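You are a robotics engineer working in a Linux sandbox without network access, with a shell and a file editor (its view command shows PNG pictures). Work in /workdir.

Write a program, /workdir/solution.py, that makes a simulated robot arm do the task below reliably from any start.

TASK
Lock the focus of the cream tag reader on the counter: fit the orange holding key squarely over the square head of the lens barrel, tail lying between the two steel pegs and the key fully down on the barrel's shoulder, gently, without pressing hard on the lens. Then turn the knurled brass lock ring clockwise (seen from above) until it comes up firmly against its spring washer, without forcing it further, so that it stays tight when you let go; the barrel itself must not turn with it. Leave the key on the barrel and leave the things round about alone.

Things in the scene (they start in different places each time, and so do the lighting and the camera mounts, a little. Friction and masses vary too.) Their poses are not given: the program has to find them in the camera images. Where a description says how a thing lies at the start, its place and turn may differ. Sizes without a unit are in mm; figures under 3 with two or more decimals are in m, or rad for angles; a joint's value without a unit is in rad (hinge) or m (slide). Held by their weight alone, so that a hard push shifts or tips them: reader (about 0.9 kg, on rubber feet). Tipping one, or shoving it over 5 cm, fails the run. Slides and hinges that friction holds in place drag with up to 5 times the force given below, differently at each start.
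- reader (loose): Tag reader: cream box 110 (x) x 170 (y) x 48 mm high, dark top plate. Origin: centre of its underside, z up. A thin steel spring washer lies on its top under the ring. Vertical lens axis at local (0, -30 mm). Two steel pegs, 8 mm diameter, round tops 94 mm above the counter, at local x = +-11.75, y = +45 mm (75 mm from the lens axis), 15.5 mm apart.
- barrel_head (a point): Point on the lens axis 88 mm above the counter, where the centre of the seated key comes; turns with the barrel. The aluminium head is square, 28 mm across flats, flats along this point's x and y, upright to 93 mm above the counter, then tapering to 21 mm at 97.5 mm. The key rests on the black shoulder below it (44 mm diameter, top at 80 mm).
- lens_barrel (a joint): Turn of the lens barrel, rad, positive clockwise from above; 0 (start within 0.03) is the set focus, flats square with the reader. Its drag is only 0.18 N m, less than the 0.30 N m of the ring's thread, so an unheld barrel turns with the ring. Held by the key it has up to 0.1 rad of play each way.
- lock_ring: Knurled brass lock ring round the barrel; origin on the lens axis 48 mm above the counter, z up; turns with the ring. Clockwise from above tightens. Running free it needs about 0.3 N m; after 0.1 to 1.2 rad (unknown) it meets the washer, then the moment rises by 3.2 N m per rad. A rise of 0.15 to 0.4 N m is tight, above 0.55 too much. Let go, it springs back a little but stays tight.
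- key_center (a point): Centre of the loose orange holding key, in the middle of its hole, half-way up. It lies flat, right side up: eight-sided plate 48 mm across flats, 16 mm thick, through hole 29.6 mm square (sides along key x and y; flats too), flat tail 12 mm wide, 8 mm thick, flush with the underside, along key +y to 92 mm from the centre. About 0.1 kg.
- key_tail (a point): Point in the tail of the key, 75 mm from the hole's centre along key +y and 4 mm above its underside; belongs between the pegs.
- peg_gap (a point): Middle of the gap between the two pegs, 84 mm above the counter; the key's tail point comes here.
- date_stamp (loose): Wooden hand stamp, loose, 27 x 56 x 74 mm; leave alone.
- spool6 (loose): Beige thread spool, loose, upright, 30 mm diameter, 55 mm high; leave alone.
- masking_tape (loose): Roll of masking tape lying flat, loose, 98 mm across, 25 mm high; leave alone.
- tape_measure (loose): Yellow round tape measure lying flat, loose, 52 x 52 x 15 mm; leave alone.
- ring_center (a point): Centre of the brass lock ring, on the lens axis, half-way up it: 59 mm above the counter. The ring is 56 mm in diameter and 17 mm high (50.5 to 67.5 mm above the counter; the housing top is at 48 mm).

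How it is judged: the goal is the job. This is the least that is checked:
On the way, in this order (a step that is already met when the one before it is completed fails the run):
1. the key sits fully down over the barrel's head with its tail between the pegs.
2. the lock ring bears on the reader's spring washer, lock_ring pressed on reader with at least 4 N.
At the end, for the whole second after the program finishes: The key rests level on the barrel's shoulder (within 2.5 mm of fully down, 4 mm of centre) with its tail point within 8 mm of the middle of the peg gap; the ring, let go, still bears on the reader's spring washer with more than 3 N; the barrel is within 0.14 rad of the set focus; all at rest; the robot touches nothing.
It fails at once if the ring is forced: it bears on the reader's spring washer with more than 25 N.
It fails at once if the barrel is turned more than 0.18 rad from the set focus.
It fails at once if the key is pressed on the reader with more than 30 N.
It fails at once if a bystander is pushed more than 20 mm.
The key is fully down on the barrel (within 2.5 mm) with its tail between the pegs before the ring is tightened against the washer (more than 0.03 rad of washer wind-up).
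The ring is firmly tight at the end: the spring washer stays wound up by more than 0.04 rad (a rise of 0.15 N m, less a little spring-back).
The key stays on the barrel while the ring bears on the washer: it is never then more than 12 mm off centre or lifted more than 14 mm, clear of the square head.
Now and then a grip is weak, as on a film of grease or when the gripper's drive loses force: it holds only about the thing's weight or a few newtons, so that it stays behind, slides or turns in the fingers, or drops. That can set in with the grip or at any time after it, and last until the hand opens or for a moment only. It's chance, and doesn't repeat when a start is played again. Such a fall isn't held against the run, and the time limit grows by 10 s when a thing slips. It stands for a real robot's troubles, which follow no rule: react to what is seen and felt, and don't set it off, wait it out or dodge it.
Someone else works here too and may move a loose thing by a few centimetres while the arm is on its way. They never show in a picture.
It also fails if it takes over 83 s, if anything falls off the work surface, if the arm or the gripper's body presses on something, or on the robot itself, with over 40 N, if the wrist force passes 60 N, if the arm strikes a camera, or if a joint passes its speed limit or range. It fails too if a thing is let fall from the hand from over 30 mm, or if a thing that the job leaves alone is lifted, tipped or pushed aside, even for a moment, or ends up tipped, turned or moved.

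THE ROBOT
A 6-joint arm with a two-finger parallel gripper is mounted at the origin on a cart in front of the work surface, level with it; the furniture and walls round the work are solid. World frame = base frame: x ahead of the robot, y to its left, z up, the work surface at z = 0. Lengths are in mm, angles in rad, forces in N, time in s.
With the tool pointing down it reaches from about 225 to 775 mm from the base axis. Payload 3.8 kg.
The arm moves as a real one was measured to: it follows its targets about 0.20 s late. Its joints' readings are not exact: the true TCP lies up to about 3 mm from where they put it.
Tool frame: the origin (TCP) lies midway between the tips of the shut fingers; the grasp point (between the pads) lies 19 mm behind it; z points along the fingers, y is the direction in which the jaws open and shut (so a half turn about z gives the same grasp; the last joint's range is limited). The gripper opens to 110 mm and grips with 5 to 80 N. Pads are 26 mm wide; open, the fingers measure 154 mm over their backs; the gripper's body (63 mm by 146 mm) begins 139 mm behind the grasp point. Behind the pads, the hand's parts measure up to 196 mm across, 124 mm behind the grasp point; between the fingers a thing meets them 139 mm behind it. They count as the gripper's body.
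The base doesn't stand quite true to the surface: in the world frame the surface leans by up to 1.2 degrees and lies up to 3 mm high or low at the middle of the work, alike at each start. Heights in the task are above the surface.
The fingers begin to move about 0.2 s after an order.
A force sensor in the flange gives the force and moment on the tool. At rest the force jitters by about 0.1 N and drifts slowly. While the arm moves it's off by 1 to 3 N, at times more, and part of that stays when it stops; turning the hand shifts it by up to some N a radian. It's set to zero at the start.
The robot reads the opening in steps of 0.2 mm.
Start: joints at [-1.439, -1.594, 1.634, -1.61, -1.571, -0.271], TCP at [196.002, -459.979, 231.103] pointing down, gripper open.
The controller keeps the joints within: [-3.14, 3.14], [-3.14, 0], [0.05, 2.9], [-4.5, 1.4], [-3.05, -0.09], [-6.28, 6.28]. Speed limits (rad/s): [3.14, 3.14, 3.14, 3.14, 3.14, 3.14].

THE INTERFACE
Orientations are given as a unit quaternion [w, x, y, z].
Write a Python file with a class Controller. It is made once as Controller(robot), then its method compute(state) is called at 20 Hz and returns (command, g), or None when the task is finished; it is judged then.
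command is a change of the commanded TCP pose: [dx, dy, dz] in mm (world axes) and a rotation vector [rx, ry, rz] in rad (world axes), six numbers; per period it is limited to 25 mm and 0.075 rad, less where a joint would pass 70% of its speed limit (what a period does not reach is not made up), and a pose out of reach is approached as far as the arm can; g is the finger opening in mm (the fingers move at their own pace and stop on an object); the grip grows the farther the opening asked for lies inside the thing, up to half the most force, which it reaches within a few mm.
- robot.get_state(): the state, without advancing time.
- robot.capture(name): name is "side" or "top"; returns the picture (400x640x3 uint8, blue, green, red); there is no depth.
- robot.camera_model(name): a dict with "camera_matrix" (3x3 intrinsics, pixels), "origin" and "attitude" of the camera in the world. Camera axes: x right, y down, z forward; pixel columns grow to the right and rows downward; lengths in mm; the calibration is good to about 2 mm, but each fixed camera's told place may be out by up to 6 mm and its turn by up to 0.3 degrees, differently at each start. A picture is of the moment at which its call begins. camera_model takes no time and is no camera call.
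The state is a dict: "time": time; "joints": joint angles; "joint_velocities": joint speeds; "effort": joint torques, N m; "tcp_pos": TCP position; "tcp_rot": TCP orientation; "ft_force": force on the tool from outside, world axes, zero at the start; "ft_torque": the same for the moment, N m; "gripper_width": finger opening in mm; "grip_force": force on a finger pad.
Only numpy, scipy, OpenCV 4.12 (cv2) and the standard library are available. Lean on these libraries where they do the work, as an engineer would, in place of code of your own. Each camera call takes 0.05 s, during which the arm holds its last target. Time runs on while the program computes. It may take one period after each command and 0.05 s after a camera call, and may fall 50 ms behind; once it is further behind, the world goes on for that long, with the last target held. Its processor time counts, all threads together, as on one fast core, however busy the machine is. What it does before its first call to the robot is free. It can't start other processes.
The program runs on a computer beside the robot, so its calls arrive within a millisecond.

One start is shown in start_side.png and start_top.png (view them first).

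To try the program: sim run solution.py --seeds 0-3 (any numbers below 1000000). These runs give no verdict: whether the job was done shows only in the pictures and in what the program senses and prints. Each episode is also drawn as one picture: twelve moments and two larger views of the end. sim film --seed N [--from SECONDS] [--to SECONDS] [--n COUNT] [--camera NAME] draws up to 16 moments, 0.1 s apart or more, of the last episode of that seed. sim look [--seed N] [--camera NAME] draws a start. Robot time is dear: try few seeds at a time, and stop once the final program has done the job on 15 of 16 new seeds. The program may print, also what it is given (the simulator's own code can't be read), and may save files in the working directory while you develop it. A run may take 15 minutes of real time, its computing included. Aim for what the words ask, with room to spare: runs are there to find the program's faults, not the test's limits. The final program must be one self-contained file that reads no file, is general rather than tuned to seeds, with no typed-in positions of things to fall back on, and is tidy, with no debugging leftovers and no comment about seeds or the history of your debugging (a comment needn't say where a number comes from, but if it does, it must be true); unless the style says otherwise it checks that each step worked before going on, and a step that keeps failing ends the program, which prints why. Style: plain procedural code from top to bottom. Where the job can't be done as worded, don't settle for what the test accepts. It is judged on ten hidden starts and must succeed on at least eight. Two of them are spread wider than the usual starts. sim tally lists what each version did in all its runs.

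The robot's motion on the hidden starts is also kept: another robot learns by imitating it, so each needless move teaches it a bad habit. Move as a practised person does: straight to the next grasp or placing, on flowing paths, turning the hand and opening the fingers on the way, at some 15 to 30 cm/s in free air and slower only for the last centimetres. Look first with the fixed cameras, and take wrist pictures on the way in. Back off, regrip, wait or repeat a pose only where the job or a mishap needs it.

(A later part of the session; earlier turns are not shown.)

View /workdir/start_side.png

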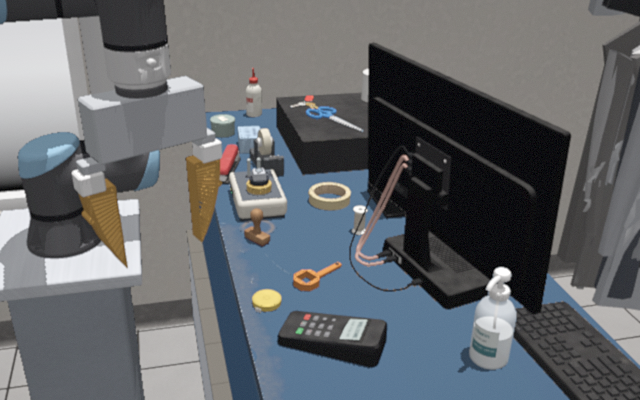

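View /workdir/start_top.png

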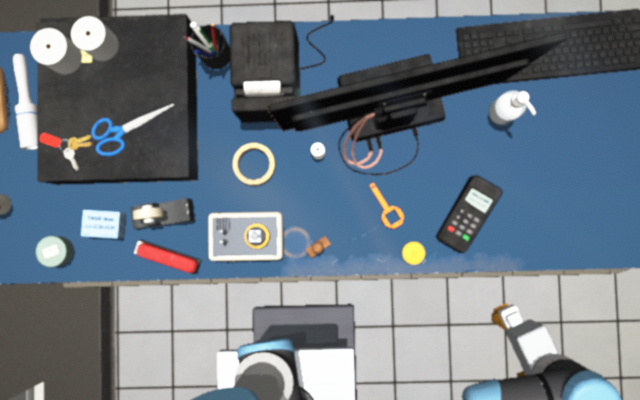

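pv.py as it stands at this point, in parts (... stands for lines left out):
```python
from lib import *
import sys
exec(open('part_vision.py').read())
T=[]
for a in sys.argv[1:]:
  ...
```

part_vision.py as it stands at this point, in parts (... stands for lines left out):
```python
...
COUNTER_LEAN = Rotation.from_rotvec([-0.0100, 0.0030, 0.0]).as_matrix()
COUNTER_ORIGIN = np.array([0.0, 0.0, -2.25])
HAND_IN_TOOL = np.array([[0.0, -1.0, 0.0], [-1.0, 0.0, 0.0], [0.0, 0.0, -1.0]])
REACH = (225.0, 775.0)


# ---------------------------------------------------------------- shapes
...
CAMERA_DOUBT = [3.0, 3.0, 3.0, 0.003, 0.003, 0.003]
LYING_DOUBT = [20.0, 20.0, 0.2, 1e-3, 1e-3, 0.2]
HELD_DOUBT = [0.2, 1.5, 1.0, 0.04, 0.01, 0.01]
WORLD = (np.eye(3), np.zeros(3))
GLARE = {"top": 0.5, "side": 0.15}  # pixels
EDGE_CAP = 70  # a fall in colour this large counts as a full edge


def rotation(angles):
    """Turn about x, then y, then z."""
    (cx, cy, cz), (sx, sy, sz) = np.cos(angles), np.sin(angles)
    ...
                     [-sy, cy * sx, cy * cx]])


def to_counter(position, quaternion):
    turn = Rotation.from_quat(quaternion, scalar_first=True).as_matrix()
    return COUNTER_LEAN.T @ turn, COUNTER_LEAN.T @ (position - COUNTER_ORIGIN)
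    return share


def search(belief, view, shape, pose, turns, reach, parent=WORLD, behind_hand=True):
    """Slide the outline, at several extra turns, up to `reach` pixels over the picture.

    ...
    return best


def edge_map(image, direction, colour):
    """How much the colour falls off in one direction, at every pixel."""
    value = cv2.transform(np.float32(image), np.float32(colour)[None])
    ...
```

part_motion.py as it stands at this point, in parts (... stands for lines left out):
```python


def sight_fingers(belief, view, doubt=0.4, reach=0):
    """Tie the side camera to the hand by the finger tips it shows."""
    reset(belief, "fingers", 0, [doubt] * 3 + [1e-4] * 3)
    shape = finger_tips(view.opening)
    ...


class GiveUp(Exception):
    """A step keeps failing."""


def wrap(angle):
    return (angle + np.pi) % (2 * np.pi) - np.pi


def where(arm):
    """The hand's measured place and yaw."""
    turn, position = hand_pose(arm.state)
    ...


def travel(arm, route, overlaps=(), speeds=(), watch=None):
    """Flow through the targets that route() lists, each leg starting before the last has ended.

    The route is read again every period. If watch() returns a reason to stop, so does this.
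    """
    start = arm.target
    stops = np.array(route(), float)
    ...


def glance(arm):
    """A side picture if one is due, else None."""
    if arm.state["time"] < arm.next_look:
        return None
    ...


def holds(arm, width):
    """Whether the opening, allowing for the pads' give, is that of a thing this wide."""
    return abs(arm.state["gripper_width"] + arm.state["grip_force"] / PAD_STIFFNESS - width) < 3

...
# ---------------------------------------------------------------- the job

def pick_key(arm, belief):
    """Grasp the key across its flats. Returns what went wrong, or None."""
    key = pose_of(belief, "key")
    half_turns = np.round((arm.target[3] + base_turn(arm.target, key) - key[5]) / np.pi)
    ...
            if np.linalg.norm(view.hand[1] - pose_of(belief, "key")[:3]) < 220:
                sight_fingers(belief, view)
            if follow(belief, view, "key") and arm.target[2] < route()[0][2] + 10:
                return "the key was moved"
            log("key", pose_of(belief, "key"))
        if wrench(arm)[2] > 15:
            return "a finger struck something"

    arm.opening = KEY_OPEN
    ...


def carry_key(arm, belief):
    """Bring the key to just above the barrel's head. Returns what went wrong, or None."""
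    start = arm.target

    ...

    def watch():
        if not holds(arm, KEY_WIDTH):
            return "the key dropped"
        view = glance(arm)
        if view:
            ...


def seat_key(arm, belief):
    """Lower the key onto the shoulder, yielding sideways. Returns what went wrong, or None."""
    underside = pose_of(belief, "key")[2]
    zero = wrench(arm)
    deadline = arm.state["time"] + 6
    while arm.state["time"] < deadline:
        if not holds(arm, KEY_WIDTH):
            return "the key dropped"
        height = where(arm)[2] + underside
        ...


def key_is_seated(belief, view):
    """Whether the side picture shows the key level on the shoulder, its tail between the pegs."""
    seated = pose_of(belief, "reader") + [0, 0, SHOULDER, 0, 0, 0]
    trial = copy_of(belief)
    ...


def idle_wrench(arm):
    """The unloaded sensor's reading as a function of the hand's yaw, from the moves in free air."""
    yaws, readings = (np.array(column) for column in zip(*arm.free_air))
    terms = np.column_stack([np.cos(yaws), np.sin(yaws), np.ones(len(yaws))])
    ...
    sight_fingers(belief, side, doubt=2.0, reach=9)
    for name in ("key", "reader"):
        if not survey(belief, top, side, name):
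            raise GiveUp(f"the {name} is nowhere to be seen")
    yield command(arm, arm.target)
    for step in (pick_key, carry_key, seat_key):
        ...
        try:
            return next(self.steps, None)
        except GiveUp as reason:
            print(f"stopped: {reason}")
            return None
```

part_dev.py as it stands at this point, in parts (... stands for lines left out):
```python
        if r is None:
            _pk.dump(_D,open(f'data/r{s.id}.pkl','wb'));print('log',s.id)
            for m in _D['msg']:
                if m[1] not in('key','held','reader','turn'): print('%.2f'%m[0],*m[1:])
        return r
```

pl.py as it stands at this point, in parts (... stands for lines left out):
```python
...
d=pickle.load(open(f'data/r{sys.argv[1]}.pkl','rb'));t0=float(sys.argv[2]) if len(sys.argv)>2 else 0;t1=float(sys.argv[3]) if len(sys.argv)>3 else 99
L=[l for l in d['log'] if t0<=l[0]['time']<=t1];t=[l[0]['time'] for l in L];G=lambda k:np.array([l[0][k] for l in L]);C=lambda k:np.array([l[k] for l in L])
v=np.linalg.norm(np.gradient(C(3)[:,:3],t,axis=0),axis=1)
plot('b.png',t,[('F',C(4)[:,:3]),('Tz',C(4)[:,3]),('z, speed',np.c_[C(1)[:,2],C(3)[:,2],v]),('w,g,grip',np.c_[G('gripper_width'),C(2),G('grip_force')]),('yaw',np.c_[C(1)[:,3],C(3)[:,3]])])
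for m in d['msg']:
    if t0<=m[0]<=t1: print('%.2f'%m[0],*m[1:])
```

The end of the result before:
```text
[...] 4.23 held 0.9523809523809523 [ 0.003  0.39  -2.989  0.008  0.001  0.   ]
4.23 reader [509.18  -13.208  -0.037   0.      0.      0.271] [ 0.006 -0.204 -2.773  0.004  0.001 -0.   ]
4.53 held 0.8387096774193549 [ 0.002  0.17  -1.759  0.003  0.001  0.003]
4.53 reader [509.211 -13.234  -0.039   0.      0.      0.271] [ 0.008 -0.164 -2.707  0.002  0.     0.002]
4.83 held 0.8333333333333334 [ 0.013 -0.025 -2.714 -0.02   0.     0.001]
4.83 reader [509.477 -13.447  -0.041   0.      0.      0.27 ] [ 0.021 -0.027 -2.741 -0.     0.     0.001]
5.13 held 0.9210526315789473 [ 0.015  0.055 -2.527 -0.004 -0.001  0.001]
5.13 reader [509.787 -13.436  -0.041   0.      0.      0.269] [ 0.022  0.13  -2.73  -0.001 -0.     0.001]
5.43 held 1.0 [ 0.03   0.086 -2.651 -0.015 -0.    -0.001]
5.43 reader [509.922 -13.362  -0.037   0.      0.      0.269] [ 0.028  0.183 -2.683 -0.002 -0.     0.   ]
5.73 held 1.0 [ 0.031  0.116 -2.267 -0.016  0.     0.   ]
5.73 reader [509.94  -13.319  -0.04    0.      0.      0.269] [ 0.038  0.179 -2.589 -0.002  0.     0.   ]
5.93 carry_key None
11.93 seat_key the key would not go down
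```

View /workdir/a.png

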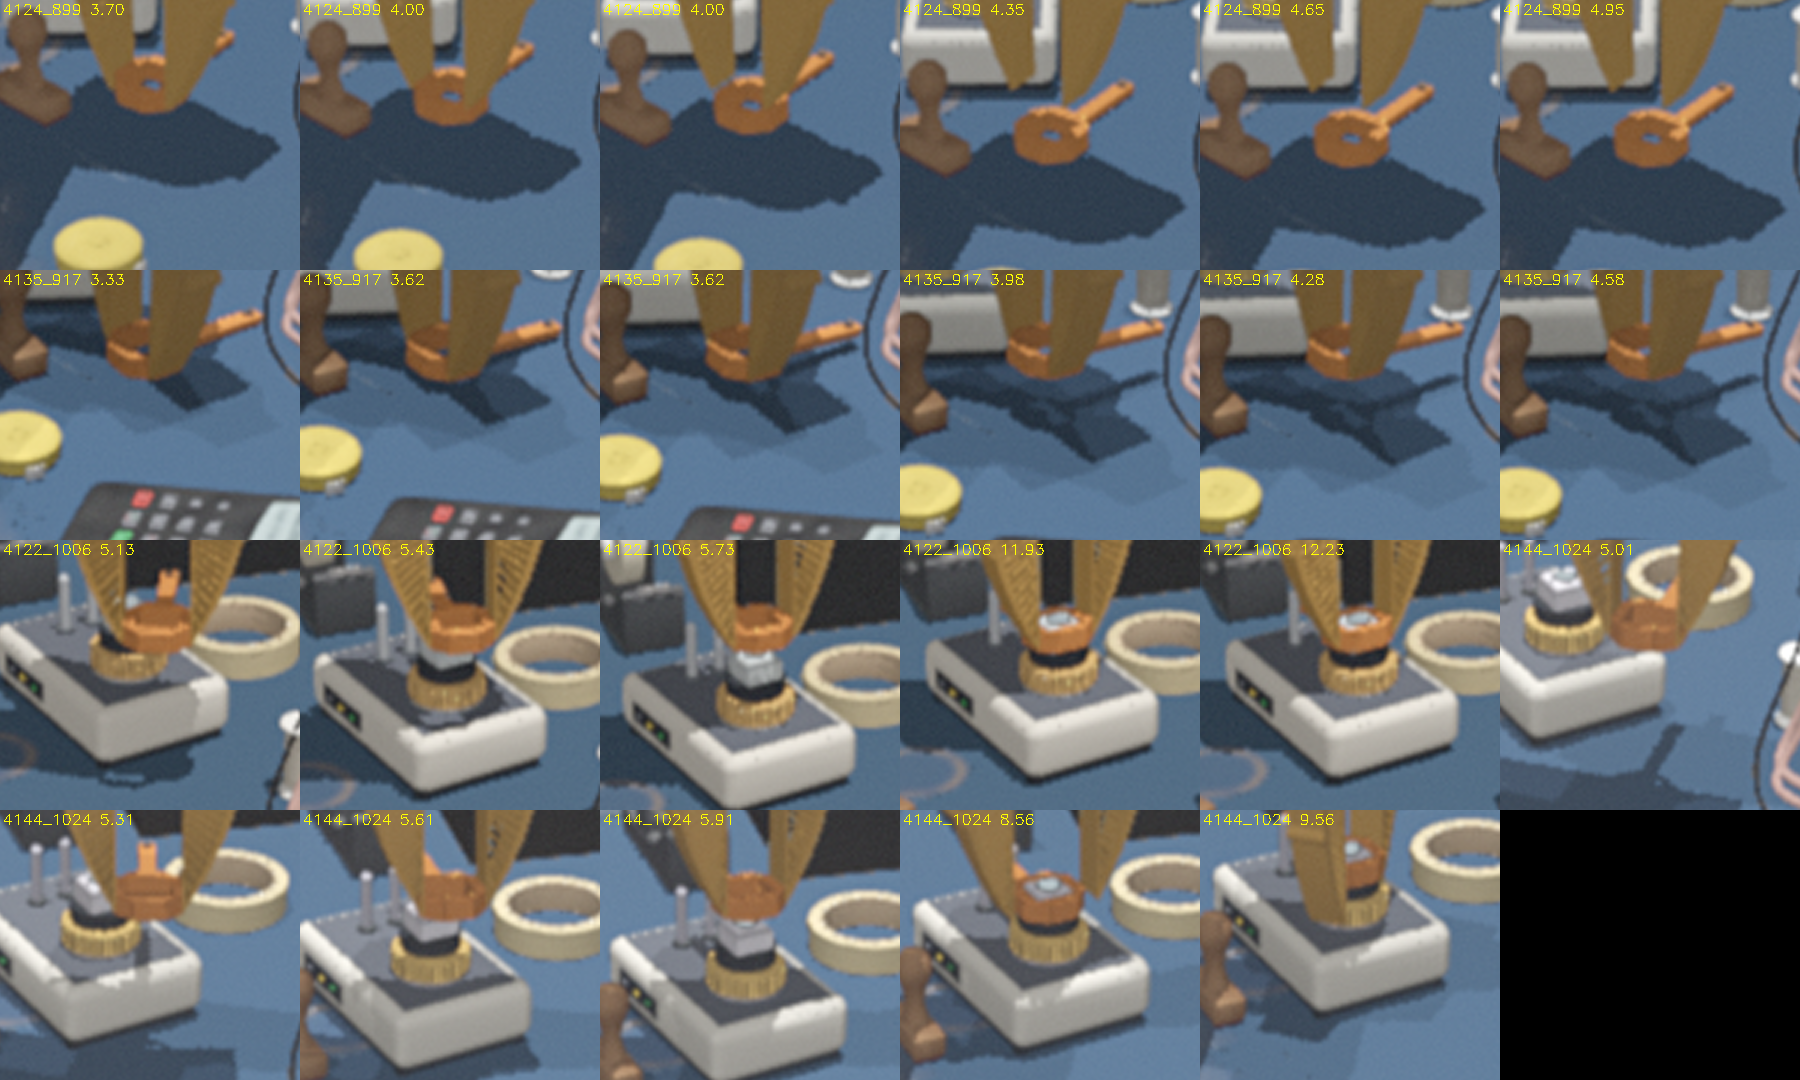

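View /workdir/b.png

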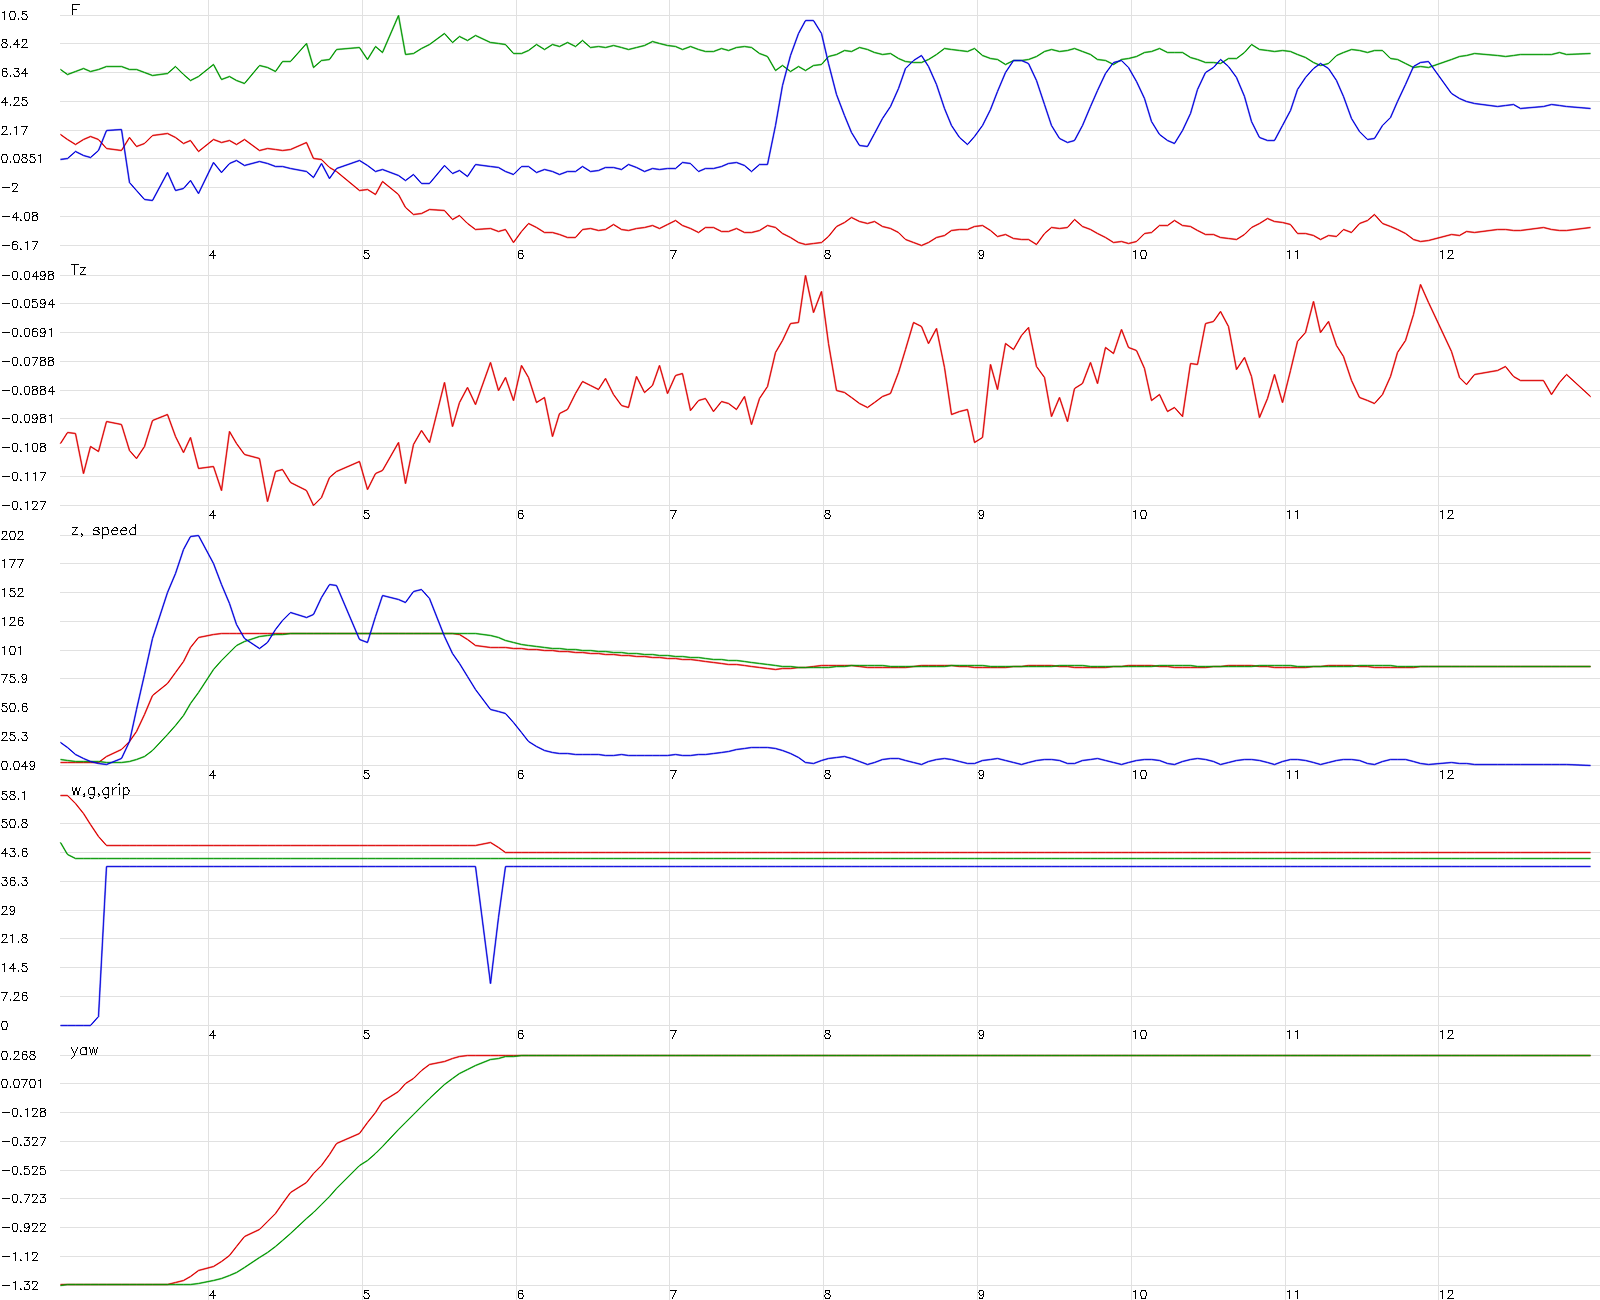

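```bash
cd /workdir; python3 - <<'E'
s=open('part_vision.py').read()
a=s.index("def search(");b=s.index("def edge_map")
s=s[:a]+'''def search(belief, view, shape, poses, reach, parent=WORLD, behind_hand=True):
    """Slide the shape's outline, in each of the poses, up to `reach` pixels over the picture.

    Returns each pose with its best shift in pixels, the best match first.
    """
    centre = project(view, posed(np.zeros((1, 3)), poses[0], parent), belief.mean[SLOT[view.camera]])[0]
    margin = 80
    size = 2 * reach + 1
    corner = np.round(centre).astype(int) - reach - margin
    window = cv2.warpAffine(view.image, np.float32([[1, 0, -corner[0]], [0, 1, -corner[1]]]),
                            (size + 2 * margin,) * 2, flags=cv2.INTER_NEAREST)
    edge_maps = {}
    matches = []
    for pose in poses:
        _, pixels, normals, colours = outline(belief, view, shape, pose, parent, behind_hand, spacing=3.0)
        cells = np.clip(np.round(pixels - corner - reach).astype(int), 0, 2 * margin)
        sectors = np.round(np.arctan2(normals[:, 1], normals[:, 0]) / (np.pi / 4)).astype(int) % 8
        total = np.zeros((size, size), np.uint16)
        for (column, row), sector, colour in zip(cells, sectors, colours):
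            label = (sector, colour.tobytes())
            if label not in edge_maps:
                edge_maps[label] = edge_map(window, sector * np.pi / 4, colour)
            total += edge_maps[label][row:row + size, column:column + size]
        _, best, _, cell = cv2.minMaxLoc(total)
        matches.append((best / (len(cells) + 4), pose, np.array(cell, float) - reach))
    return [match[1:] for match in sorted(matches, key=lambda match: -match[0])]


'''+s[b:]
s=s.replace('''def to_counter(''','''def pose_from(turn, position, near_yaw):
    """Six numbers for a frame, with the yaw that is nearest to `near_yaw`."""
    angles = Rotation.from_matrix(turn).as_euler("xyz")
    return np.r_[position, angles[:2], near_yaw + wrap(angles[2] - near_yaw)]


def to_counter(''').replace('''def rotation(angles)''','''def wrap(angle):
    return (angle + np.pi) % (2 * np.pi) - np.pi


def rotation(angles)''')
s=s.replace("REACH = (225.0, 775.0)\n","")
open('part_vision.py','w').write(s)
E
cat > part_motion.py <<'E'


def copy_of(belief):
    return SimpleNamespace(mean=belief.mean.copy(), cov=belief.cov.copy())


def adopt(belief, trial):
    belief.mean, belief.cov = trial.mean, trial.cov


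def pose_of(belief, name):
    return belief.mean[SLOT[name]].copy()


def shape_of(name, view):
    return KEY[view.camera] if name == "key" else READER


def turned(pose, axis, angles):
    return [pose + angle * np.eye(6)[3 + axis] for angle in angles]


def sight_fingers(belief, view, doubt=0.4, reach=0):
    """Tie the side camera to the hand by the finger tips it shows."""
    reset(belief, "fingers", 0, [doubt] * 3 + [1e-4] * 3)
    shape = finger_tips(view.opening)
    shift = search(belief, view, shape, [np.zeros(6)], reach, view.hand, False)[0][1] if reach else (0, 0)
    fit(belief, view, "fingers", shape, view.hand, shift)


def find(belief, view, name, poses, reach):
    """Look for a thing that lies as in one of the poses, up to `reach` pixels away; True if found."""
    shape = shape_of(name, view)
    pose, shift = search(belief, view, shape, poses, reach, behind_hand=view.camera == "side")[0]
    pose = shifted(belief, view, pose, shift, 8 if name == "key" else 55)
    for _ in range(2):
        trial = copy_of(belief)
        reset(trial, name, pose, LYING_DOUBT)
        share = fit(trial, view, name, shape, least=0)
        pose = pose_of(trial, name)
    log("find", view.camera, name, share, pose)
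    if share is None or share < 0.68:
        return False
    adopt(belief, trial)
    return True


def find_near(belief, view, name, pose):
    return find(belief, view, name, turned(pose, 2, np.linspace(-0.6, 0.6, 13)), 30)


def all_round(view, height=0.0):
    """Level poses below a camera, at every yaw."""
    return turned(np.r_[view.origin[:2], height, 0, 0, 0], 2, np.linspace(-np.pi, np.pi, 60, endpoint=False))


def survey(belief, top, side, name):
    """Search the whole counter for a thing from above, then refine it from the side; True if found."""
    if not find(belief, top, name, all_round(top), COUNTER_SPAN):
        return False
    shift = search(belief, side, shape_of(name, side), [pose_of(belief, name)], 8)[0][1]
    fit(belief, side, name, shape_of(name, side), shift=shift)
    return True


def follow(belief, view, name):
    """Keep track of a lying thing; True if it has been moved."""
    share = fit(belief, view, name, shape_of(name, view), least=0.72)
    log("follow", name, share)
    if share is None or share >= 0.72:
        return False
    pose = pose_of(belief, name)
    trial = copy_of(belief)
    if not find_near(trial, view, name, pose):
        return False
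    if np.abs((pose_of(trial, name) - pose) * [1, 1, 0, 0, 0, 75]).max() < 3:
        return False
    adopt(belief, trial)
    print(f"the {name} has moved")
    return True


def follow_held_key(belief, view):
    """Keep track of the key in the fingers. Returns "held", "slipped" (and found again) or "lost"."""
    shape, held = KEY["side"], pose_of(belief, "key")
    trial = copy_of(belief)
    reset(trial, "key", held, SLIPPED_DOUBT)
    share = fit(trial, view, "key", shape, view.hand, least=0)
    log("held", share, pose_of(trial, "key"))
    if share is None:
        return "held"
    if share > 0.6 and np.abs((pose_of(trial, "key") - held) * [0, 1, 1, 50, 0, 0]).max() < 2:
        fit(belief, view, "key", shape, view.hand)
        return "held"
    best = (share, trial)
    if share < 0.8:
        drooped = turned(held * [1, 1, 1, 0, 1, 1], 0, np.arange(0.1, -1.7, -0.1))
        for pose, shift in search(belief, view, shape, drooped, 6, view.hand)[:2]:
            for _ in range(2):
                trial = copy_of(belief)
                reset(trial, "key", pose, SLIPPED_DOUBT)
                share = fit(trial, view, "key", shape, view.hand, shift, least=0) or 0
                pose, shift = pose_of(trial, "key"), (0, 0)
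            if share > best[0] + 0.1:
                best = (share, trial)
    log("slip", best[0], pose_of(best[1], "key"))
    if best[0] < 0.5:
        return "lost"
    if np.abs((pose_of(best[1], "key") - held) * [0, 1, 1, 50, 0, 0]).max() < 2:
        return "held"
    adopt(belief, best[1])
    return "slipped"


def key_is_seated(belief, view):
    """Whether the side picture shows the key level on the shoulder, its tail between the pegs."""
    seated = pose_of(belief, "reader") + [0, 0, SHOULDER, 0, 0, 0]
    trial = copy_of(belief)
    reset(trial, "key", seated, [1, 1, 4, 0.06, 0.06, 0.06])
    share = fit(trial, view, "key", KEY["side"], least=0)
    error = (pose_of(trial, "key") - seated) * [1, 1, 1, 40, 40, 60]
    log("seatcheck", share, error)
    return share is not None and share > 0.6 and np.abs(error).max() < 2.5


def find_fallen_key(belief, top, side):
    return False


# ---------------------------------------------------------------- motion
# A target is a pose of the hand: x, y, z, then its turns about x, y and z (the yaw).

PERIOD = 0.05
SPEED, TURN_SPEED, ACCELERATION = 300.0, 1.2, 1100.0
LOOK_EVERY = 0.3
PAD_STIFFNESS = 13.0  # N per mm of opening
UP = np.eye(6)[2]


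class GiveUp(Exception):
    """A step keeps failing."""


def where(arm):
    """The hand's measured pose."""
    return pose_from(*hand_pose(arm.state), arm.target[5])


def wrench(arm):
    """The force on the hand, and the moment about the vertical."""
    return np.append(arm.state["ft_force"] @ COUNTER_LEAN, arm.state["ft_torque"] @ COUNTER_LEAN[:, 2])


def idle_wrench(arm):
    """The unloaded sensor's reading as a function of the hand's yaw, from the moves in free air."""
    yaws, readings = (np.array(column) for column in zip(*arm.free_air))
    terms = np.column_stack([np.cos(yaws), np.sin(yaws), np.ones(len(yaws))])
    factors = np.linalg.lstsq(terms, readings, rcond=None)[0]
    factors[2] += np.mean((readings - terms @ factors)[-6:], axis=0)
    return lambda yaw: [np.cos(yaw), np.sin(yaw), 1] @ factors


def base_turn(start, end):
    return wrap(np.arctan2(end[1], end[0]) - np.arctan2(start[1], start[0]))


def command(arm, target):
    """One period's command towards a target, small enough for the controller to take it whole."""
    step = target - arm.target
    wrist_turn = step[5] - base_turn(arm.target, target)
    step /= max(1, np.linalg.norm(step[:3]) / 22, np.linalg.norm(step[3:]) / 0.072, abs(wrist_turn) / 0.085,
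                np.linalg.norm(step[3:5]) / 0.03)
    spin = Rotation.from_matrix(rotation((arm.target + step)[3:]) @ rotation(arm.target[3:]).T).as_rotvec()
    arm.target = arm.target + step
    return np.r_[COUNTER_LEAN @ step[:3], COUNTER_LEAN @ spin], arm.opening


def smooth(progress):
    progress = np.clip(progress, 0, 1)
    return progress * progress * (3 - 2 * progress)


def travel(arm, route, overlaps=(), speeds=SPEED, watch=None):
    """Flow through the targets that route() lists, each leg starting before the last has ended.

    The route is read again every period. If watch() returns a reason to stop, so does this.
    """
    start = arm.target
    stops = np.array(route(), float)
    legs = np.diff(stops, axis=0, prepend=[start])
    lengths, tilts = np.linalg.norm(legs[:, :3], axis=1), np.linalg.norm(legs[:, 3:5], axis=1)
    durations = np.max([1.5 * lengths / speeds, 1.5 * np.abs(legs[:, 5]) / TURN_SPEED, 3.5 * tilts,
                        np.sqrt(6 * lengths / ACCELERATION) + 1e-3], axis=0)
    shared = np.minimum(overlaps, 0.6 * np.minimum(durations[:-1], durations[1:]))
    begins = arm.robot.get_state()["time"] + np.append(0, np.cumsum(durations[:-1] - shared))
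    while True:
        reason = watch and watch()
        if reason:
            return reason
        arm.free_air.append((where(arm)[5], wrench(arm)))
        # A picture holds the target for an extra period, so the target before it is set further on.
        then = arm.robot.get_state()["time"] + PERIOD
        progress = (then + (PERIOD / 2 if 0 <= then - arm.next_look < PERIOD else 0) - begins) / durations
        stops += 0.35 * (route() - stops)
        yield command(arm, start + smooth(progress) @ np.diff(stops, axis=0, prepend=[start]))
        if progress.min() >= 1 and np.abs((route()[-1] - arm.target) * [1, 1, 1, 60, 60, 60]).max() < 0.3:
            return None


def raised(target, height):
    return target + UP * max(height - target[2], 0)


def rise(arm, height):
    above = raised(arm.target, height)
    yield from travel(arm, lambda: [above])


def pause(arm, periods):
    for _ in range(periods):
        yield command(arm, arm.target)


def glance(arm):
    """A side picture if one is due, else None."""
    if arm.state["time"] < arm.next_look:
        return None
    arm.next_look = arm.state["time"] + LOOK_EVERY - PERIOD / 2
    return take_view(arm.robot, "side")


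def holds(arm, width):
    """Whether the opening, allowing for the pads' give, is that of a thing this wide."""
    return abs(arm.state["gripper_width"] + arm.state["grip_force"] / PAD_STIFFNESS - width) < 3


def grip(arm, width):
    """Close gently on a thing; True if the fingers press firmly on it at the expected width."""
    for _ in range(20):
        arm.opening = max(width - 9, arm.opening - 3)
        yield command(arm, arm.target)
        if arm.state["grip_force"] > 25:
            return holds(arm, width)
    return False


def let_go(arm, opening):
    arm.opening = opening
    for _ in range(20):
        yield command(arm, arm.target)
        if arm.state["gripper_width"] > opening - 3:
            break


# ---------------------------------------------------------------- the key

KEY_WIDTH, KEY_OPEN, KEY_LENGTH = 48.0, 58.0, 92.0
TIP_CLEARANCE, HOVER_HEIGHT = 2.0, 85.0
CARRY_HEIGHT, HEAD_TOP, SHOULDER = 113.0, 97.5, 80.0
LOOKOUT = np.array([230.0, -230.0, 190.0])  # here the arm is out of both cameras' way


def pick_key(arm, belief):
    """Grasp the key across its flats. Returns what went wrong, or None."""
    start, key = arm.target, pose_of(belief, "key")
    half_turns = np.round((start[5] + base_turn(start, key) - key[5]) / np.pi)
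    yaw = key[5] + half_turns * np.pi

    def route():
        key = pose_of(belief, "key")
        turn = rotation(key[3:]) @ rotation([0, 0, half_turns * np.pi])
        near = np.linalg.norm(key[:2] - start[:2]) < 8 and start[2] < key[2] + HOVER_HEIGHT
        first = np.clip(start[2] - key[2], TIP_CLEARANCE, None) if near else HOVER_HEIGHT
        return [pose_from(turn, key[:3] + height * turn[:, 2], yaw) for height in (first, min(first, 20), TIP_CLEARANCE)]

    def watch():
        view = glance(arm) if arm.target[2] > route()[1][2] + 1 else None
        if view:
            if np.linalg.norm(view.hand[1] - pose_of(belief, "key")[:3]) < 220:
                sight_fingers(belief, view)
            if follow(belief, view, "key") and arm.target[2] < route()[0][2] + 15:
                return "the key was moved"
        if wrench(arm)[2] > 15:
            return "a finger struck something"

    arm.opening = KEY_OPEN
    trouble = yield from travel(arm, route, [0.4, 0.25], [SPEED, SPEED, 60], watch)
    if trouble:
        return trouble
    if not (yield from grip(arm, KEY_WIDTH)):
        return "the fingers got no hold of the key"
    arm.picked_at = arm.target
    turn, position = hand_pose(arm.state)
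    offset = (pose_of(belief, "key")[:3] - position) @ turn
    reset(belief, "key", [0, offset[1], offset[2], 0, 0, -half_turns * np.pi], HELD_DOUBT)
    return None


def over_barrel(belief, height, near_yaw):
    """The hand's target that holds the key level on the lens axis, its underside at `height`."""
    reader, held = pose_of(belief, "reader"), pose_of(belief, "key")
    turn = rotation(reader[3:]) @ rotation(held[3:]).T
    return pose_from(turn, reader[:3] + [0, 0, height] - turn @ held[:3], near_yaw)


def badly_held(belief):
    held = pose_of(belief, "key")
    return abs(held[3]) > 0.35 or held[2] < -11


def carry_key(arm, belief):
    """Bring the key to just above the barrel's head. Returns what went wrong, or None."""
    start = arm.target
    yaw = over_barrel(belief, CARRY_HEIGHT, start[5])[5]

    def route():
        above, near = (over_barrel(belief, height, yaw) for height in (CARRY_HEIGHT, HEAD_TOP + 4))
        return [raised(start, above[2]), above, near]

    def watch():
        if not holds(arm, KEY_WIDTH):
            return "the key dropped"
        view = glance(arm)
        if view:
            sight_fingers(belief, view)
            hold = follow_held_key(belief, view)
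            just_lifted = np.linalg.norm(view.hand[1] - arm.picked_at[:3]) < 80
            if hold == "lost" or hold == "slipped" and (just_lifted or badly_held(belief)):
                return "the key is slipping out"
            if follow(belief, view, "reader") or hold == "slipped":
                if np.linalg.norm(arm.target[:2] - route()[1][:2]) < 70:
                    return "the key is out of line"

    return (yield from travel(arm, route, [0.4, 0.25], watch=watch))


def seat_key(arm, belief):
    """Lower the key onto the shoulder, yielding sideways. Returns what went wrong, or None."""
    seated = over_barrel(belief, SHOULDER, arm.target[5])
    zero = wrench(arm)
    slack = np.array([1.2, 1.2, np.inf, 0.05])
    pressed = 0
    for _ in range(160):
        if not holds(arm, KEY_WIDTH):
            return "the key dropped"
        gap = where(arm)[2] - seated[2]
        if gap > HEAD_TOP - SHOULDER + 1 and wrench(arm)[2] - zero[2] < 2:
            zero += 0.3 * (wrench(arm) - zero)
        load = wrench(arm) - zero
        pressed += load[2] > 2
        view = glance(arm) if gap > HEAD_TOP - SHOULDER - 2 else None
        if view and (follow_held_key(belief, view) != "held" or follow(belief, view, "reader")):
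            return "the key is out of line"
        # It is down when it bears on the shoulder, also if it has slid in the fingers meanwhile.
        if gap < 1.2 and load[2] > 2 or gap < -1.5 or gap < 10 and pressed > 14:
            log("seated", gap, load, where(arm) - seated)
            belief.mean[SLOT["reader"]][:2] += (where(arm) - seated)[:2]
            yield command(arm, raised(arm.target, where(arm)[2]))
            return None
        if pressed > 40:
            break
        sink = PERIOD * np.interp(arm.target[2] - seated[2], [0.5, 3, 8, 11], [4, 18, 18, 9])
        if load[2] > 2:
            sink = min(sink, 0.04 * (6 - load[2]))
        give = np.clip((load - np.clip(load, -slack, slack)) * [0.04, 0.04, 0, 0.01], -0.3, 0.3)
        target = arm.target + [give[0], give[1], -sink, 0, 0, give[3]]
        yield command(arm, raised(target, where(arm)[2] - 0.4) if load[2] > 4 else target)
    return "the key is out of line"


def put_key_back(arm, belief):
    """Lay the slipping key down where it was picked up; a hanging tail comes down first and levels it."""
    start, held, spot = arm.target, pose_of(belief, "key"), arm.picked_at
    droop = np.clip(-held[3], 0, np.pi / 2)
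    tail = np.append(rotation([0, 0, spot[5] + held[5]])[:, 1], np.zeros(3))
    spot = spot + UP * max(-held[2] - TIP_CLEARANCE, 0)
    arc = [spot + KEY_LENGTH * ((1 - np.cos(angle)) * tail + np.sin(angle) * UP) + 4 * UP
           for angle in np.linspace(droop, 0, 2 + int(droop / 0.4))]
    if np.linalg.norm(start[:2] - spot[:2]) > 10:
        height = CARRY_HEIGHT + arc[0][2]
        arc = [raised(start, height), raised(arc[0], height)] + arc

    def watch():
        if not holds(arm, KEY_WIDTH):
            return "the key dropped"
        if wrench(arm)[2] > 12:
            return "the key has touched down"

    speeds = [SPEED if stop[2] > CARRY_HEIGHT else 110 for stop in arc]
    trouble = yield from travel(arm, lambda: arc, [0.25] * (len(arc) - 1), speeds, watch)
    if trouble:
        yield command(arm, where(arm))


def recover_key(arm, belief, expected):
    """Open the hand and find the key again: from where the hand is if possible, else from the lookout."""
    yield from let_go(arm, KEY_OPEN)
    yield from rise(arm, where(arm)[2] + 25 if where(arm)[2] < 25 else 0)
    yield from pause(arm, 4)
    if expected is not None and find_near(belief, take_view(arm.robot, "side"), "key", expected):
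        return
    above = raised(arm.target, CARRY_HEIGHT + 30)
    lookout = np.r_[LOOKOUT, 0, 0, above[5] + base_turn(above, LOOKOUT)]
    yield from travel(arm, lambda: [above, lookout], [0.3])
    yield from pause(arm, 2)
    top, side = take_view(arm.robot, "top"), take_view(arm.robot, "side")
    log("fallen", copy_of(belief).__dict__)
    follow(belief, top, "reader")
    if not find_fallen_key(belief, top, side):
        raise GiveUp("the key has fallen where or how it cannot be picked up")


def fit_key(arm, belief):
    """Take the key from the counter to its seat on the barrel, trying again after a mishap."""
    for _ in range(6):
        if not key_is_seated(belief, take_view(arm.robot, "side")) if False else True:
            pass
        lying = pose_of(belief, "key")
        trouble = yield from pick_key(arm, belief)
        if trouble:
            lying = pose_of(belief, "key")
        else:
            for _ in range(4):
                trouble = (yield from carry_key(arm, belief)) or (yield from seat_key(arm, belief))
                if trouble != "the key is out of line" or badly_held(belief):
                    break
                print(f"{trouble}: lining it up again")
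            if trouble and holds(arm, KEY_WIDTH):
                yield from put_key_back(arm, belief)
        if not trouble:
            yield from let_go(arm, RING_OPEN)
            if key_is_seated(belief, take_view(arm.robot, "side")):
                return
            trouble, lying = "the key is not on its seat", None
        print(f"{trouble}: looking for it again")
        log("trouble", trouble)
        yield from recover_key(arm, belief, lying)
    raise GiveUp("the key could not be fitted")


# ---------------------------------------------------------------- the ring

RING_WIDTH, RING_OPEN, RING_TIP_HEIGHT = 56.0, 67.0, 52.5
SWING = 0.75  # how far the jaws can turn each way before a finger nears the key's tail
THREAD_MOMENT, WASHER_RATE, RISE = 0.3, 3.2, 0.29
PRESS = 13.0  # without this much weight on its feet the reader turns before the ring is tight


def turn_ring(arm, last_yaw, press, free_running):
    """Grip the ring and turn it clockwise until it is tight. Returns what went wrong, or None.

    Moments measured before the washer is met are added to the list `free_running`.
    """
    idle = idle_wrench(arm)
    if not (yield from grip(arm, RING_WIDTH)):
        return "the fingers got no hold of the ring"
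    start = arm.target
    tight = slack = wound = 0
    for _ in range(200):
        yaw = where(arm)[5]
        load = wrench(arm) - idle(yaw)
        log("turn", start[5] - yaw, load, where(arm) - start)
        thread = np.median(free_running + [THREAD_MOMENT] * 3)
        rise_so_far = load[3] - thread
        under_way = start[5] - yaw > 0.04
        if under_way and abs(load[3] - THREAD_MOMENT) < 0.07:
            free_running.append(load[3])

        tight = tight + 1 if rise_so_far > RISE - 0.03 else 0
        slack = slack + 1 if under_way and load[3] < 0.13 else 0
        wound += max(0, arm.target[5] - yaw) * 0 + (rise_so_far > 0.08) * abs(yaw - arm.target[5]) / 4
        if tight == 3:
            log("tight", start[5] - yaw, load, thread)
            print(f"the ring is tight: the moment rose by {rise_so_far:.2f} N m")
            return None
        if slack == 3 or arm.target[2] <= start[2] - 2.5:
            return "the fingers slip on the ring"
        if wound > 0.2:
            return "the ring gets no tighter"
        if yaw < last_yaw + 0.01:
            return "the stroke is used up"

        target = arm.target.copy()
        target[:2] += 0.012 * (load[:2] - np.clip(load[:2], -1.5, 1.5))
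        target[2] -= 0.012 * (press - load[2])
        # The target never leads the ring by more than the turn that would wind the washer up fully.
        lead = min(RISE - rise_so_far, RISE) / WASHER_RATE
        target[5] = max(target[5] - 0.022, yaw - lead, last_yaw)
        yield command(arm, target)
    return "the ring gets no tighter"


def tighten_ring(arm, belief):
    """Reach down past the key and tighten the ring, taking a new grip where needed."""
    free_running, press, swing = [], PRESS, SWING
    for _ in range(6):
        reader = pose_of(belief, "reader")
        square = arm.target[5] + wrap(2 * (reader[5] - arm.target[5])) / 2
        grasp = np.r_[reader[:2], RING_TIP_HEIGHT, 0, 0, square + swing]
        yield from travel(arm, lambda: [grasp])
        trouble = yield from turn_ring(arm, square - SWING, press, free_running)
        yield from let_go(arm, RING_OPEN)
        if not trouble:
            return
        print(f"{trouble}: taking a new grip")
        log("trouble", trouble)
        follow(belief, take_view(arm.robot, "side"), "reader")
        if trouble == "the ring gets no tighter":
            press = min(press + 6, 25)
        swing = arm.target[5] - square if arm.target[5] - square > 0.35 - SWING else 0.0
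    raise GiveUp("the ring could not be tightened")


def job(arm):
    belief = new_belief()
    top, side = take_view(arm.robot, "top"), take_view(arm.robot, "side")
    sight_fingers(belief, side, doubt=2.0, reach=9)
    for name in ("key", "reader"):
        if not survey(belief, top, side, name):
            raise GiveUp(f"the {name} is nowhere to be seen")
    yield command(arm, arm.target)

    yield from fit_key(arm, belief)
    yield from tighten_ring(arm, belief)

    yield from rise(arm, 135)
    yield from pause(arm, 2)
    view = take_view(arm.robot, "side")
    follow(belief, view, "reader")
    if not key_is_seated(belief, view):
        raise GiveUp("the key no longer seems to be on its seat")
    print("the focus is locked")


def log(*a): pass


class Controller:
    def __init__(self, robot):
        state = robot.get_state()
        self.arm = SimpleNamespace(robot=robot, state=state, target=pose_from(*hand_pose(state), 0.0),
                                   opening=state["gripper_width"], next_look=0.0, free_air=[], picked_at=None)
        self.steps = job(self.arm)

    def compute(self, state):
        self.arm.state = state
        try:
            return next(self.steps, None)
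        except GiveUp as reason:
            print(f"stopped: {reason}")
            return None
E
python3 - <<'E'
s=open('/workdir/part_vision.py').read()
s=s.replace("WORLD = (np","SLIPPED_DOUBT = [0.2, 2.0, 3.0, 0.12, 0.01, 0.01]\nCOUNTER_SPAN = 170  # pixels searched each way from below the top camera\nWORLD = (np")
open('/workdir/part_vision.py','w').write(s)
s=open('/workdir/part_dev.py').read()
s=s.replace("('key','held','reader','turn')","('follow','held','fallen','turn')")
s=s.replace("        _D['log']","""        if r is not None and FORCE: r=force(s,st,r)
        _D['log']""")
s+='''
FORCE=None
def force(s,st,r):
    a=s.arm
    if not hasattr(s,'rng'): s.rng=np.random.default_rng(int(s.id.replace('_',''))+FORCE.get('salt',0));s.t0=None;s.delay=s.rng.uniform(*FORCE['when']);s.dur=s.rng.choice(FORCE['dur'])
    if s.t0 is None and st['grip_force']>25 and abs(st['gripper_width']-FORCE.get('at',45))<3: s.t0=st['time']+s.delay;log('force at',s.t0,s.dur)
    if s.t0 is not None and s.t0<=st['time']<s.t0+s.dur:
        if a.opening>FORCE['g']: s.dur=0
        else: return r[0],FORCE['g']
    return r
'''
open('/workdir/part_dev.py','w').write(s)
E
sed -i 's/C(1)\[:,3\],C(3)\[:,3\]/C(1)[:,3:],C(3)[:,5]/' pl.py
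cat > mk.sh <<'E'
cat part_vision.py part_motion.py part_dev.py > dev.py; [ -n "$1" ] && echo "FORCE=$1" >> dev.py; true
E
sh mk.sh "dict(when=(0.5,2.6),dur=[1.0],g=49.0)"; sim run dev.py --seeds 20-27 | tee out.txt | grep -v drawn
```

```text
seed 20: ran (9.62 s, 0.42 s of it while the program computed)
  peaks (forces smoothed over 0.04 s; joint_speed as a share of its limit): {'wrist_N': 2.36, 'joint_speed': 0.28}; upsets: ['holding_key was moved 26 mm at 1.5 s']
  printed:
    the key has moved
    the key is slipping out: looking for it again
    stopped: the key has fallen where or how it cannot be picked up
    log 4189_953
    0.00 find top key 1.0 [ 397.307 -177.788    0.       0.       0.      -1.188]
    0.00 find top reader 1.0 [421.758  10.347   0.001   0.      0.      0.017]
    1.65 find side key 0.9879518072289156 [ 374.508 -159.671    0.058    0.       0.      -1.184]
    3.30 force at 4.6680465731647915 1.0
    4.20 find side reader 0.5588235294117647 [424.647  11.994  -0.025   0.      0.      0.008]
    5.11 slip 0.3829787234042553 [ 0.005 -0.012 -6.147  0.128  0.002 -0.006]
    6.01 trouble the key is slipping out
    6.61 find side key 0.4520547945205479 [401.712 -91.337   0.042   0.      0.     -0.923]
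seed 21: ran (19.02 s, 0.47 s of it while the program computed)
  peaks (forces smoothed over 0.04 s; joint_speed as a share of its limit): {'wrist_N': 30.36, 'joint_speed': 0.36}
  printed:
    the key is slipping out: looking for it again
    a finger struck something: looking for it again
    the reader has moved
    the ring is tight: the moment rose by 0.28 N m
    the focus is locked
    log 4115_1126
    0.00 find top key 1.0 [423.547 -93.824   0.002  -0.     -0.     -1.684]
    0.00 find top reader 0.9946808510638298 [447.174  44.425  -0.001  -0.      0.     -0.248]
    3.57 force at 4.384250707961204 1.0
    4.77 slip 0.16326530612244897 [ 0.002  0.741 -1.575  0.059  0.     0.001]
    5.72 trouble the key is slipping out
    6.32 find side key 0.9880952380952381 [424.836 -38.384  -0.002  -0.     -0.     -1.502]
    7.17 trouble a finger struck something
    7.47 find side key 0.9855072463768116 [424.669 -38.97   -0.006  -0.      0.     -1.503]
    8.27 find side reader 1.0 [453.595  61.879  -0.078   0.      0.     -0.261]
    12.77 seated 0.2173930779217983 [ 0.38   0.012  2.45  -0.   ] [ 0.052 -0.034  0.217 -0.    -0.    -0.   ]
    13.17 seatcheck 0.9615384615384616 [-0.205  0.03   0.028  0.197  0.334 -0.021]
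    16.37 tight 0.4312503276707026 [-1.822  1.883 12.547  0.59 ] 0.3102985926055318
    17.47 seatcheck 0.9230769230769231 [ 0.094 -0.038 -0.135 -0.26   0.339 -0.424]
seed 22: ran (20.7 s, 0.5 s of it while the program computed)
  peaks (forces smoothed over 0.04 s; joint_speed as a share of its limit): {'wrist_N': 14.21, 'joint_speed': 0.36}
  printed:
    the key is slipping out: looking for it again
    the ring is tight: the moment rose by 0.27 N m
    the focus is locked
    log 4149_1094
    0.00 find top key 1.0 [ 458.137 -136.699    0.001   -0.       0.      -1.06 ]
    0.00 find top reader 0.9787234042553191 [484.694   8.14   -0.002  -0.      0.      0.088]
    3.57 force at 5.611354052259913 1.0
    4.77 slip 0.45 [ 0.011  0.572 -1.272 -0.012  0.     0.002]
    6.92 trouble the key is slipping out
    7.87 find side key 1.0 [ 456.937 -135.183    0.016    0.       0.      -1.082]
    10.27 slip 0.5238095238095238 [ 0.004  0.441 -1.224 -0.016  0.     0.002]
    13.37 seated 0.5511638318842671 [-0.186 -0.711  5.306  0.028] [ 0.417 -0.672  0.551 -0.001 -0.     0.   ]
    13.77 seatcheck 0.975 [-0.203  0.075  0.916  0.827 -0.885  1.137]
    18.02 tight 0.8221989205413279 [-2.204  2.129 12.59   0.581] 0.30782665356565686
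    19.12 seatcheck 0.9230769230769231 [-0.096  0.051  0.66   0.499 -1.262  0.414]
seed 23: ran (9.36 s, 0.26 s of it while the program computed)
  peaks (forces smoothed over 0.04 s; joint_speed as a share of its limit): {'wrist_N': 2.37, 'joint_speed': 0.37}; upsets: ['holding_key was moved 27 mm at 1.5 s']
  printed:
    the key has moved
    the key is slipping out: looking for it again
    stopped: the key has fallen where or how it cannot be picked up
    log 3958_1012
    0.00 find top key 0.9873417721518988 [ 489.169 -231.083    0.      -0.       0.      -1.687]
    0.00 find top reader 0.9894179894179894 [423.173 -75.927  -0.002  -0.     -0.     -0.237]
    1.61 find side key 0.8924731182795699 [ 505.909 -214.391    0.011    0.       0.      -1.7  ]
    3.31 force at 4.500510081657497 1.0
    5.11 slip 0.041666666666666664 [ 0.012  0.537 -2.702 -0.04   0.002  0.001]
    5.81 trouble the key is slipping out
    6.41 find side key 0.3617021276595745 [ 490.59  -192.793    0.002   -0.       0.      -1.808]
seed 24: ran (10.36 s, 0.26 s of it while the program computed)
  peaks (forces smoothed over 0.04 s; joint_speed as a share of its limit): {'wrist_N': 2.45, 'joint_speed': 0.34}; upsets: ['holding_key was moved 35 mm at 1.4 s']
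  printed:
    the key has moved
    the key is slipping out: looking for it again
    stopped: the key has fallen where or how it cannot be picked up
    log 4109_1020
    0.00 find top key 1.0 [ 511.877 -322.962   -0.      -0.      -0.      -2.099]
    0.00 find top reader 0.9895833333333334 [467.367 -78.123  -0.001  -0.     -0.      0.005]
    1.61 find side key 0.9065420560747663 [ 483.618 -346.05     0.023   -0.       0.      -2.112]
    3.21 force at 5.376843133201685 1.0
    5.91 slip 0.16393442622950818 [ 0.036  0.547 -1.748 -1.259 -0.011 -0.002]
    6.71 trouble the key is slipping out
    7.31 find side key 0.17142857142857143 [ 438.746 -396.917    0.004   -0.       0.      -2.609]
seed 25: ran (9.07 s, 0.27 s of it while the program computed)
  peaks (forces smoothed over 0.04 s; joint_speed as a share of its limit): {'wrist_N': 3.63, 'joint_speed': 0.25}
  printed:
    the key is slipping out: looking for it again
    stopped: the key has fallen where or how it cannot be picked up
    log 3943_904
    0.00 find top key 1.0 [ 422.847 -284.008    0.001    0.       0.      -1.184]
    0.00 find top reader 1.0 [458.082  57.69   -0.002  -0.      0.     -0.076]
    3.27 force at 4.272040669531193 1.0
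    4.77 slip 0.0 [ 0.002  0.222 -2.199  0.002  0.001 -0.   ]
    5.62 trouble the key is slipping out
    6.22 find side key 0.07462686567164178 [ 407.575 -149.919    0.013    0.       0.      -0.517]
seed 26: ran (10.56 s, 0.36 s of it while the program computed)
  peaks (forces smoothed over 0.04 s; joint_speed as a share of its limit): {'wrist_N': 2.66, 'joint_speed': 0.35}
  printed:
    the key is slipping out: looking for it again
    stopped: the key has fallen where or how it cannot be picked up
    log 3914_1243
    0.00 find top key 1.0 [ 409.138 -199.686    0.001   -0.       0.      -2.055]
    0.00 find top reader 0.9947089947089947 [471.502 -50.448  -0.002  -0.      0.      0.125]
    3.26 force at 5.513844486798806 1.0
    4.16 find side reader 0.7 [473.479 -52.692  -0.055   0.      0.      0.125]
    5.96 slip 0.4473684210526316 [ 0.008  0.229  0.027  0.044 -0.003 -0.004]
    6.86 trouble the key is slipping out
    7.46 find side key 0.4810126582278481 [ 449.619 -164.41     0.016   -0.       0.      -2.773]
seed 27: ran (10.12 s, 0.22 s of it while the program computed)
  peaks (forces smoothed over 0.04 s; joint_speed as a share of its limit): {'wrist_N': 2.12, 'joint_speed': 0.35}; upsets: ['holding_key was moved 32 mm at 1.3 s']
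  printed:
    the key has moved
    the key is slipping out: looking for it again
    stopped: the key has fallen where or how it cannot be picked up
    log 4009_1047
    0.00 find top key 1.0 [ 473.457 -261.491    0.001    0.       0.      -1.698]
    0.00 find top reader 1.0 [ 501.449 -138.037   -0.002    0.       0.      -0.102]
    1.57 find side key 0.9791666666666666 [ 441.208 -242.483    0.047   -0.       0.      -1.702]
    3.12 force at 5.1357355900982 1.0
    5.52 slip 0.2972972972972973 [ 0.004 -1.066 -8.748 -0.689 -0.001  0.004]
    6.47 trouble the key is slipping out
    7.07 find side key 0.06796116504854369 [ 417.888 -344.476    0.027    0.       0.      -1.5  ]
8 run
```

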